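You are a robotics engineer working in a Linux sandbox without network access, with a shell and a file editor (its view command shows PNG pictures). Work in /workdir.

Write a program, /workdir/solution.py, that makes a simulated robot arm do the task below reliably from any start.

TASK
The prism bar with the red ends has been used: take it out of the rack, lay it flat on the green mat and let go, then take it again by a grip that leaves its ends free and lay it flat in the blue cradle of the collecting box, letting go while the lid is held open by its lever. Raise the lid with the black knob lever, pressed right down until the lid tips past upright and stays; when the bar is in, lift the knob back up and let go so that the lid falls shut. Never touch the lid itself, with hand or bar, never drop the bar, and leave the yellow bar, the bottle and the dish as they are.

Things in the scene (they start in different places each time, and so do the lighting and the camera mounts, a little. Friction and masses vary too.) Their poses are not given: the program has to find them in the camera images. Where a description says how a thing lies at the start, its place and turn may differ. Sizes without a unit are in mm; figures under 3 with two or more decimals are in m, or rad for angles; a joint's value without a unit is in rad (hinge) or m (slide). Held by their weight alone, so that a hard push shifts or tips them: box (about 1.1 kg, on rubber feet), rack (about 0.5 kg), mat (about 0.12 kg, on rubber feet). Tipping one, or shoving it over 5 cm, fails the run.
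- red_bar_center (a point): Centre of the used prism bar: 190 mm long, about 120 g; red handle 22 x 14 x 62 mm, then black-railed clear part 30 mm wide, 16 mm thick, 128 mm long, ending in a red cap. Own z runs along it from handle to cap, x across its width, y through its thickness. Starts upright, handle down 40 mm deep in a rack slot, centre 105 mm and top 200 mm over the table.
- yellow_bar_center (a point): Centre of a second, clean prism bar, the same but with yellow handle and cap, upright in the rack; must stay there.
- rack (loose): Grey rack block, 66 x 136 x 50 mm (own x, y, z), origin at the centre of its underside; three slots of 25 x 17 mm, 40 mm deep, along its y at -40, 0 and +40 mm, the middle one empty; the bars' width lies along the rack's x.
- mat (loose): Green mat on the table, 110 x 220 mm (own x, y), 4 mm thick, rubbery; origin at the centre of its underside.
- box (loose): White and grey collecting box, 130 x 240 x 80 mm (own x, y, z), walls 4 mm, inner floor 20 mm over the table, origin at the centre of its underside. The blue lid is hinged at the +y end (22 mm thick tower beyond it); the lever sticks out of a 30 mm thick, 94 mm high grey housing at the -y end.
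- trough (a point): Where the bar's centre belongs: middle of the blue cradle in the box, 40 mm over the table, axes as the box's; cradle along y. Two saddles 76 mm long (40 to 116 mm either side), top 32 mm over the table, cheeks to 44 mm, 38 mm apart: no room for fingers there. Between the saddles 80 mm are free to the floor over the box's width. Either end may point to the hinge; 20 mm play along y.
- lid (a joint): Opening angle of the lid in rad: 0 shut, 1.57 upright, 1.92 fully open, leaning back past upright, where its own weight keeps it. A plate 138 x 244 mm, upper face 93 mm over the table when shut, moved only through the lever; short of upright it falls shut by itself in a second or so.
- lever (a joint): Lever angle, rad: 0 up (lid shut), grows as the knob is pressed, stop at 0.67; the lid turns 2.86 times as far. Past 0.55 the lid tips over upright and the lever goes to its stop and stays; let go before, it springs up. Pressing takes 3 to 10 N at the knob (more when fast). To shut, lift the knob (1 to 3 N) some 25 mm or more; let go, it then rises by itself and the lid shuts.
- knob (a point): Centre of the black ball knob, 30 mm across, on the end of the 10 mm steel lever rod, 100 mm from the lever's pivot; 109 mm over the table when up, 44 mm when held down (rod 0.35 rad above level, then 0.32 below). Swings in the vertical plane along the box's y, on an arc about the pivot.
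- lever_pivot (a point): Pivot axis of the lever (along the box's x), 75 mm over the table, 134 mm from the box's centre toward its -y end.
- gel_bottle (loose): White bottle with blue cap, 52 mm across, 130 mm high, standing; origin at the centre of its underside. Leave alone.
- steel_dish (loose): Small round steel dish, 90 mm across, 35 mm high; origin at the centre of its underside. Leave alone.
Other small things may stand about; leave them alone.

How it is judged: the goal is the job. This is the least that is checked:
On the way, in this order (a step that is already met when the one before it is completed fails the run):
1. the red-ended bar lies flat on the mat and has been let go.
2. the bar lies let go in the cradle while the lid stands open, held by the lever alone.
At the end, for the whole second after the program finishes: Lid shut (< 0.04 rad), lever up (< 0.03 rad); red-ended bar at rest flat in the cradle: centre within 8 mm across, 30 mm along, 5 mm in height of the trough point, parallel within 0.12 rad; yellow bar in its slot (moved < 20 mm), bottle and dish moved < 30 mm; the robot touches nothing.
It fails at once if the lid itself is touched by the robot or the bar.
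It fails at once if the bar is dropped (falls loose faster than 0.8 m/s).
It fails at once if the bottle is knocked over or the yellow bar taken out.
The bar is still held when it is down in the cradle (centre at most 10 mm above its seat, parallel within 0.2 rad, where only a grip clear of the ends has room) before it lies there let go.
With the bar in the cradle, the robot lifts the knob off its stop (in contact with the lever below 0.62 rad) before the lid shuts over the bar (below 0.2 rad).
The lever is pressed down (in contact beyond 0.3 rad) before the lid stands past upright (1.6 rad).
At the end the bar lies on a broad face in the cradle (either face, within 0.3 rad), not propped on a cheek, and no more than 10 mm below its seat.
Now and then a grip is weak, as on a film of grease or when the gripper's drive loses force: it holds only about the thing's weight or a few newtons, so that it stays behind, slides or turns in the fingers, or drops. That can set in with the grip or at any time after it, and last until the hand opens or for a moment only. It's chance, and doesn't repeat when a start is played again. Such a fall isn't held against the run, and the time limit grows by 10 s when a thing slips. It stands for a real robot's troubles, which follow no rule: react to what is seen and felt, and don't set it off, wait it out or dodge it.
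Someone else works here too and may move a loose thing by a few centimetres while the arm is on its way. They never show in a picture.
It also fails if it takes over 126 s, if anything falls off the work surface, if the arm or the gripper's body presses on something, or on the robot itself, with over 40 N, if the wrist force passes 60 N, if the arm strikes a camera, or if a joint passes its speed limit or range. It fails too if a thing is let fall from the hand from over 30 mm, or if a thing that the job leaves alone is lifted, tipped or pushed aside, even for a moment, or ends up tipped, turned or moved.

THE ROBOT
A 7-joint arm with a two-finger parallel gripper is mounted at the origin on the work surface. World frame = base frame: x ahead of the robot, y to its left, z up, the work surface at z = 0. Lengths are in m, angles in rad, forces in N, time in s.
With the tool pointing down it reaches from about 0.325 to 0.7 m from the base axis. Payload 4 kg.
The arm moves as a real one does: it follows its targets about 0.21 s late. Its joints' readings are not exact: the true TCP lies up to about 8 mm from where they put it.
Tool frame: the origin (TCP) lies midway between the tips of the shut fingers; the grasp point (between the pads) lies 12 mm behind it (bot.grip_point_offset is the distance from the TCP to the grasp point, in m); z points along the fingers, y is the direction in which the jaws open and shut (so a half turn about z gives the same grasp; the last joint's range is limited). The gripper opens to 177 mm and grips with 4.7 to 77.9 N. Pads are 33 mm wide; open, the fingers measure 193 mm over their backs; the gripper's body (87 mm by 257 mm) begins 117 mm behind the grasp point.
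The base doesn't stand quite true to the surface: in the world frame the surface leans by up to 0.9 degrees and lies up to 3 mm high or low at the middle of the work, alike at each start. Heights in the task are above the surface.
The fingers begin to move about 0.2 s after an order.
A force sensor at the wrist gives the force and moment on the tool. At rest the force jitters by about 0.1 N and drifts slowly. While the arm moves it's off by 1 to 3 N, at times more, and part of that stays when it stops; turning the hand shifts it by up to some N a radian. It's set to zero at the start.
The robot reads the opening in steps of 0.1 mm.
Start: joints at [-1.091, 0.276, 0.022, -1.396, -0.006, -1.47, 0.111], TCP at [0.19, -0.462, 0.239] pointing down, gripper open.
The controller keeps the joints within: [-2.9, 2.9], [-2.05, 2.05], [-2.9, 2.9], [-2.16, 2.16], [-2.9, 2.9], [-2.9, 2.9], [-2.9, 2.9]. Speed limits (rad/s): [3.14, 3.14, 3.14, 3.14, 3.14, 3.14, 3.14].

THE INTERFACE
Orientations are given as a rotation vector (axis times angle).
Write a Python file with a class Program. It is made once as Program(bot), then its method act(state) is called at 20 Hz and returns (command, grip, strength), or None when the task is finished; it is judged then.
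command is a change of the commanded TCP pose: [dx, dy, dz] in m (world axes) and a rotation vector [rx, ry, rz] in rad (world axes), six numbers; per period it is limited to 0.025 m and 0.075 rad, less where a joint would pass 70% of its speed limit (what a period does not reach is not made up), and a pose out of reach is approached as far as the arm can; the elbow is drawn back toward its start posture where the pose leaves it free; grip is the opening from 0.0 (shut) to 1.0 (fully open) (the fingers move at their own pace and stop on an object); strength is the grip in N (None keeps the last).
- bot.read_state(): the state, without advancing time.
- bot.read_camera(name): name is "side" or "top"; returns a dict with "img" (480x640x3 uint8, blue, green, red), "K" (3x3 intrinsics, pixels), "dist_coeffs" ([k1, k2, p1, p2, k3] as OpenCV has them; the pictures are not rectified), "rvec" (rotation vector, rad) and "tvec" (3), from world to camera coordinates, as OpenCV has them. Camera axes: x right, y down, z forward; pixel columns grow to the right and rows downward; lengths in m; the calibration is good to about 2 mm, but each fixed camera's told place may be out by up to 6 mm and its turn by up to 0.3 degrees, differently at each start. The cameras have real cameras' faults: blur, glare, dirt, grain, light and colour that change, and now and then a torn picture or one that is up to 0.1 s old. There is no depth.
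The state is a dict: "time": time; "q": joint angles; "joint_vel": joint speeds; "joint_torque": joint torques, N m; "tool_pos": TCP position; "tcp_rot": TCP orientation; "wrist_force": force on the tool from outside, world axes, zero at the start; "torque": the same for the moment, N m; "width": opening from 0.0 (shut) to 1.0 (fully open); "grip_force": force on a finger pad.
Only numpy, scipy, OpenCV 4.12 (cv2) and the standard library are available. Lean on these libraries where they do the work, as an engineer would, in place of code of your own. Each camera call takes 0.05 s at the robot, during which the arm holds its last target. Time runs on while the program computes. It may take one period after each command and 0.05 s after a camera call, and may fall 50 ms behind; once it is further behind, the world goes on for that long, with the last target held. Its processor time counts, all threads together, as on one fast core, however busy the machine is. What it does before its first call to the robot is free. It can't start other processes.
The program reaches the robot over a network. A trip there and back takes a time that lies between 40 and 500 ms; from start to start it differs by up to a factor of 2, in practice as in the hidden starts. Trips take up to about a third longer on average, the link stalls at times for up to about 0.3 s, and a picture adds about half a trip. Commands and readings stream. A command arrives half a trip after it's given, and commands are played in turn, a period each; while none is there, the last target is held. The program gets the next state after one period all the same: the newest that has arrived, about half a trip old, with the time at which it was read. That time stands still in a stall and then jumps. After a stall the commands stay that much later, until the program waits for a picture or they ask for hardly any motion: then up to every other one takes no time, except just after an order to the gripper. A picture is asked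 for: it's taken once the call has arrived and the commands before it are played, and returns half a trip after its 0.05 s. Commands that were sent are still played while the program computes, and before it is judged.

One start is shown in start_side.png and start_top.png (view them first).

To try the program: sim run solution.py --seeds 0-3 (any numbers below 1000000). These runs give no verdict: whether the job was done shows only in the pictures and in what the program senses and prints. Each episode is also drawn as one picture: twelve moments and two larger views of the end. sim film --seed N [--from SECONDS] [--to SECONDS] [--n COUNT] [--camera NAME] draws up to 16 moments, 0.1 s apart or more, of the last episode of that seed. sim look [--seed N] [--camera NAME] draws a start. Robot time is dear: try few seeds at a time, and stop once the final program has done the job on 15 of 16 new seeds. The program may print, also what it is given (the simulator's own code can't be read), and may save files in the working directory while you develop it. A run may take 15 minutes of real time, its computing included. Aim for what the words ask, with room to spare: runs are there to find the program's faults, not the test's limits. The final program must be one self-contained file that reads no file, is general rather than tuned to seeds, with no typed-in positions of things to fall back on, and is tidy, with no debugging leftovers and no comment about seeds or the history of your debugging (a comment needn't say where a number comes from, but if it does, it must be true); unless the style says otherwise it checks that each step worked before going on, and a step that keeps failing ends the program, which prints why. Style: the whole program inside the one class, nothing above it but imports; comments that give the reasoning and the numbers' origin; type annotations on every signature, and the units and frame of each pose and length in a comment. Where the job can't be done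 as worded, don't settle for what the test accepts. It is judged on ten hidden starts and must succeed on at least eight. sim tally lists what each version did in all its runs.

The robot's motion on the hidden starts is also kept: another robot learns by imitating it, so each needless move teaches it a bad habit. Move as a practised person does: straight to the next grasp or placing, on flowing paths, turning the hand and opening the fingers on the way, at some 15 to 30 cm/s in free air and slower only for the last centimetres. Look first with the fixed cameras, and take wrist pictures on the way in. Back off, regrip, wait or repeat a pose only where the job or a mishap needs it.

View /workdir/start_side.png

View /workdir/start_top.png

```bash
cd /workdir; ls -la; sim --help; sim run --help; sim look --help; sim film --help; nproc; python3 -c "import numpy, scipy, cv2; print(numpy.__version__, scipy.__version__, cv2.__version__)"
```

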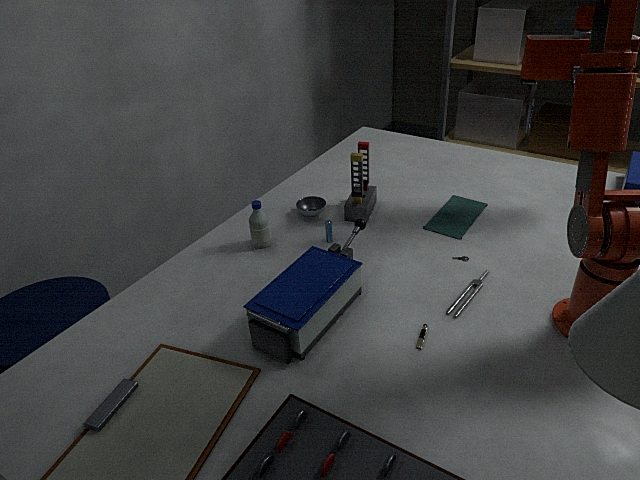

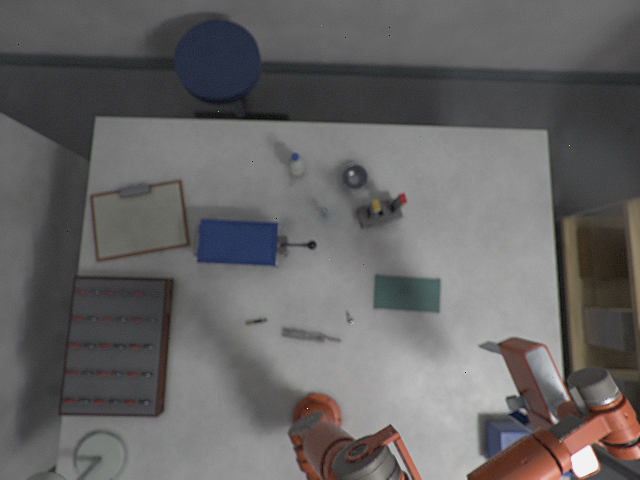

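```text
total 992
drwxr-xr-x  3 agent agent   4096 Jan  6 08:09 .
drwxr-xr-x 23 root  root    4096 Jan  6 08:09 ..
drwxr-xr-x  2 agent agent   4096 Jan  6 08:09 pics
-rw-r--r--  1 agent agent 539991 Jan  1  1970 start_side.png
-rw-r--r--  1 agent agent 459558 Jan  1  1970 start_top.png
usage: sim [-h] {run,look,film,tally} ...

positional arguments:
  {run,look,film,tally}

options:
  -h, --help            show this help message and exit
usage: sim run [-h] [--seeds SEEDS] [--film] program

positional arguments:
  program

options:
  -h, --help     show this help message and exit
  --seeds SEEDS
  --film
usage: sim look [-h] [--seed SEED] [--camera CAMERA]

options:
  -h, --help       show this help message and exit
  --seed SEED
  --camera CAMERA
usage: sim film [-h] [--seed SEED] [--from START] [--to STOP] [--n N]
                [--camera CAMERA]

options:
  -h, --help       show this help message and exit
  --seed SEED
  --from START
  --to STOP
  --n N
  --camera CAMERA
4
2.3.5 1.16.1 4.12.0
```

```bash
cd /workdir; for s in 0 1 2 3 4 5; do sim look --seed $s; done; ls -la . pics; sim tally
```

```text
picture: /workdir/pics/look_1.png
picture: /workdir/pics/look_2.png
picture: /workdir/pics/look_3.png
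picture: /workdir/pics/look_4.png
picture: /workdir/pics/look_5.png
picture: /workdir/pics/look_6.png
.:
total 992
drwxr-xr-x  3 agent agent   4096 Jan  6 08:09 .
drwxr-xr-x 23 root  root    4096 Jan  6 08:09 ..
drwxr-xr-x  2 agent agent   4096 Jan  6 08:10 pics
-rw-r--r--  1 agent agent 539991 Jan  1  1970 start_side.png
-rw-r--r--  1 agent agent 459558 Jan  1  1970 start_top.png

pics:
total 2380
drwxr-xr-x 2 agent agent   4096 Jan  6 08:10 .
drwxr-xr-x 3 agent agent   4096 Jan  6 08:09 ..
-rw-r--r-- 1 agent agent 396586 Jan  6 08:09 look_1.png
-rw-r--r-- 1 agent agent 379992 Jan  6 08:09 look_2.png
-rw-r--r-- 1 agent agent 387286 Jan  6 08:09 look_3.png
-rw-r--r-- 1 agent agent 396296 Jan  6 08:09 look_4.png
-rw-r--r-- 1 agent agent 530470 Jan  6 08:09 look_5.png
-rw-r--r-- 1 agent agent 329430 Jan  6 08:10 look_6.png
no runs yet
```

```bash
cd /workdir; python3 -c "
import cv2,numpy as np
ims=[cv2.imread(f'pics/look_{i}.png') for i in range(1,7)]
print([i.shape for i in ims])
cv2.imwrite('m.png',np.vstack([np.hstack(ims[:3]),np.hstack(ims[3:])]))
"
```

View /workdir/m.png

```text
[(480, 640, 3), (480, 640, 3), (480, 640, 3), (480, 640, 3), (480, 640, 3), (480, 640, 3)]
```

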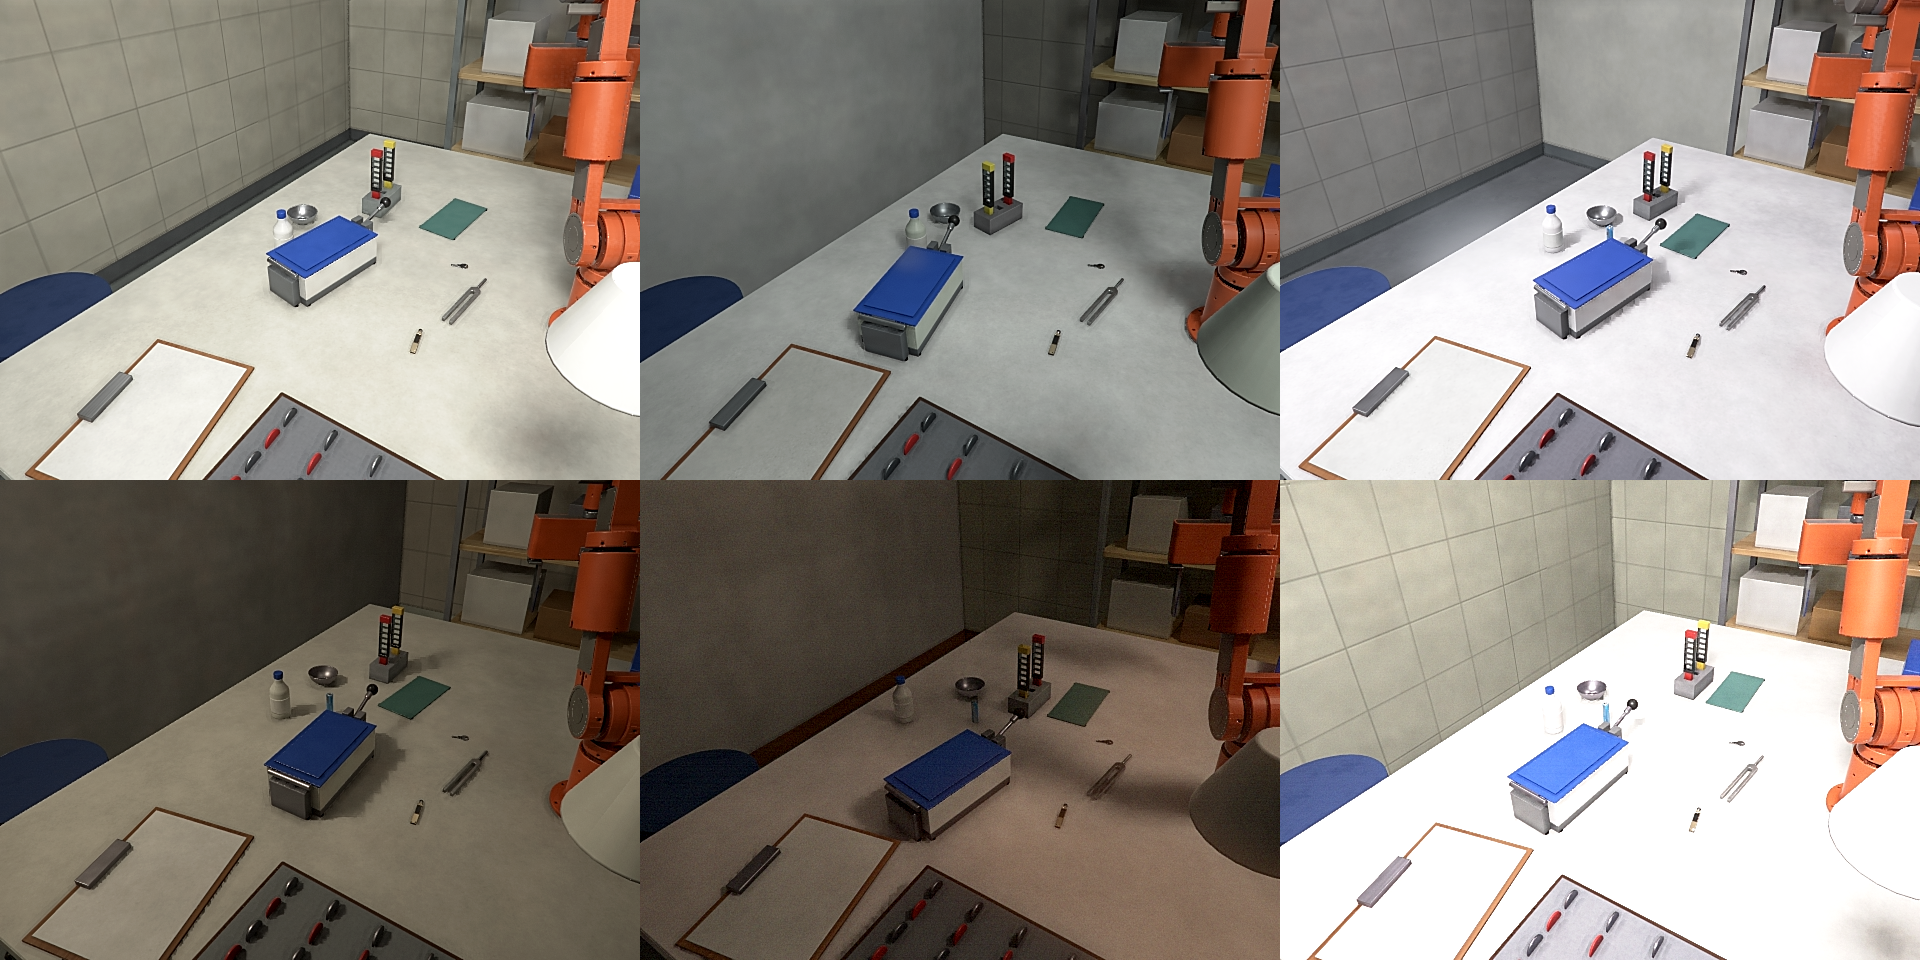

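```bash
cd /workdir; mkdir -p dev data; cat > dev/cap.py <<'E'
import numpy as np, pickle, time, os, glob
class Program:
    def __init__(s,bot):
        s.bot=bot
        st=bot.read_state(); out={'state':st,'top':[],'side':[]}
        ts=[]
        for i in range(3):
            for c in('top','side'):
                out[c].append(bot.read_camera(c)); ts.append(bot.read_state()['time'])
        n=len(glob.glob('/workdir/data/cap_*.pkl'))
        fn='/workdir/data/cap_%d_%d.pkl'%(int(abs(out['top'][0]['tvec'][0])*1e6),os.getpid())
        pickle.dump(out,open(fn,'wb'))
        print(fn,ts,bot.grip_point_offset,[a for a in dir(bot) if not a.startswith('_')])
        if n==0:
            print(st)
            for c in('top','side'): print({k:v for k,v in out[c][0].items() if k!='img'})
    def act(s,st): return None
E
time sim run dev/cap.py --seeds 0-3; ls data pics
```

```text
seed 0: ran (4.52 s)
  peaks (forces smoothed over 0.04 s; joint_speed as a share of its limit): {'wrist_N': 0.17, 'joint_speed': 0.0}
  printed:
    /workdir/data/cap_5130_1243.pkl [0.3667, 0.9333, 1.4417, 1.9917, 2.4917, 3.0667] 0.0115 ['MotionError', 'grip_point_offset', 'read_camera', 'read_state']
seed 1: ran (4.73 s)
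  peaks (forces smoothed over 0.04 s; joint_speed as a share of its limit): {'wrist_N': 0.17, 'joint_speed': 0.0}
  printed:
    /workdir/data/cap_17359_1245.pkl [0.3833, 0.95, 1.4667, 2.0583, 2.7083, 3.2667] 0.0115 ['MotionError', 'grip_point_offset', 'read_camera', 'read_state']
seed 2: ran (3.93 s)
  peaks (forces smoothed over 0.04 s; joint_speed as a share of its limit): {'wrist_N': 0.17, 'joint_speed': 0.0}
  printed:
    /workdir/data/cap_27958_1247.pkl [0.2917, 0.7083, 1.1667, 1.6083, 2.0667, 2.5] 0.0115 ['MotionError', 'grip_point_offset', 'read_camera', 'read_state']
    {'time': 0.0, 'q': array([-1.08921212,  0.27983312,  0.02611701, -1.39633041, -0.00603764,
           -1.46781876,  0.11159202]), 'joint_vel': array([-3.92890721e-04,  6.54311709e-04,  2.83803030e-04,  1.20378502e-05,
           -2.79470051e-04,  4.47026618e-04, -4.33295681e-04]), 'joint_torque': array([-2.25034621e-01, -2.15412814e+01, -1.06313426e+00,  1.53899078e+01,
           -1.69042750e+00,  6.52395622e-02, -3.95592281e-03]), 'tool_pos': array([ 0.19332771, -0.4621074 ,  0.23628773]), 'tcp_rot': array([-2.61301002e+00,  1.74023625e+00,  2.33503327e-03]), 'wrist_force': array([0., 0., 0.]), 'torque': array([ 0.00050731,  0.00264664, -0.00144146]), 'grip_force': 0.0, 'width': 0.9999098083427284}
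    {'K': array([[366.18,   0.  , 321.49],
           [  0.  , 366.23, 235.12],
           [  0.  ,   0.  ,   1.  ]]), 'dist_coeffs': array([-0.03299,  0.0374 ,  0.00034, -0.00014, -0.01302]), 'rvec': array([ 2.12393307, -2.12361609,  0.13966828]), 'tvec': array([0.02795832, 0.57893451, 1.13497061])}
    {'K': array([[489.2,   0. , 350.7],
           [  0. , 489.2, 223.2],
           [  0. ,   0. ,   1. ]]), 'dist_coeffs': array([0.0271, 0.    , 0.    , 0.    , 0.    ]), 'rvec': array([ 0.70963752, -2.41222694,  1.38576323]), 'tvec': array([0.49637119, 0.25054029, 1.0359908 ])}
seed 3: ran (5.31 s)
  peaks (forces smoothed over 0.04 s; joint_speed as a share of its limit): {'wrist_N': 0.17, 'joint_speed': 0.0}
  printed:
    /workdir/data/cap_12601_1249.pkl [0.4583, 1.15, 1.8167, 2.4833, 3.15, 3.8083] 0.0115 ['MotionError', 'grip_point_offset', 'read_camera', 'read_state']
4 run
data:
cap_12601_1249.pkl
cap_17359_1245.pkl
cap_27958_1247.pkl
cap_5130_1243.pkl

pics:
look_1.png
look_2.png
look_3.png
look_4.png
look_5.png
look_6.png

real	0m10.910s
user	0m0.051s
sys	0m0.009s
```

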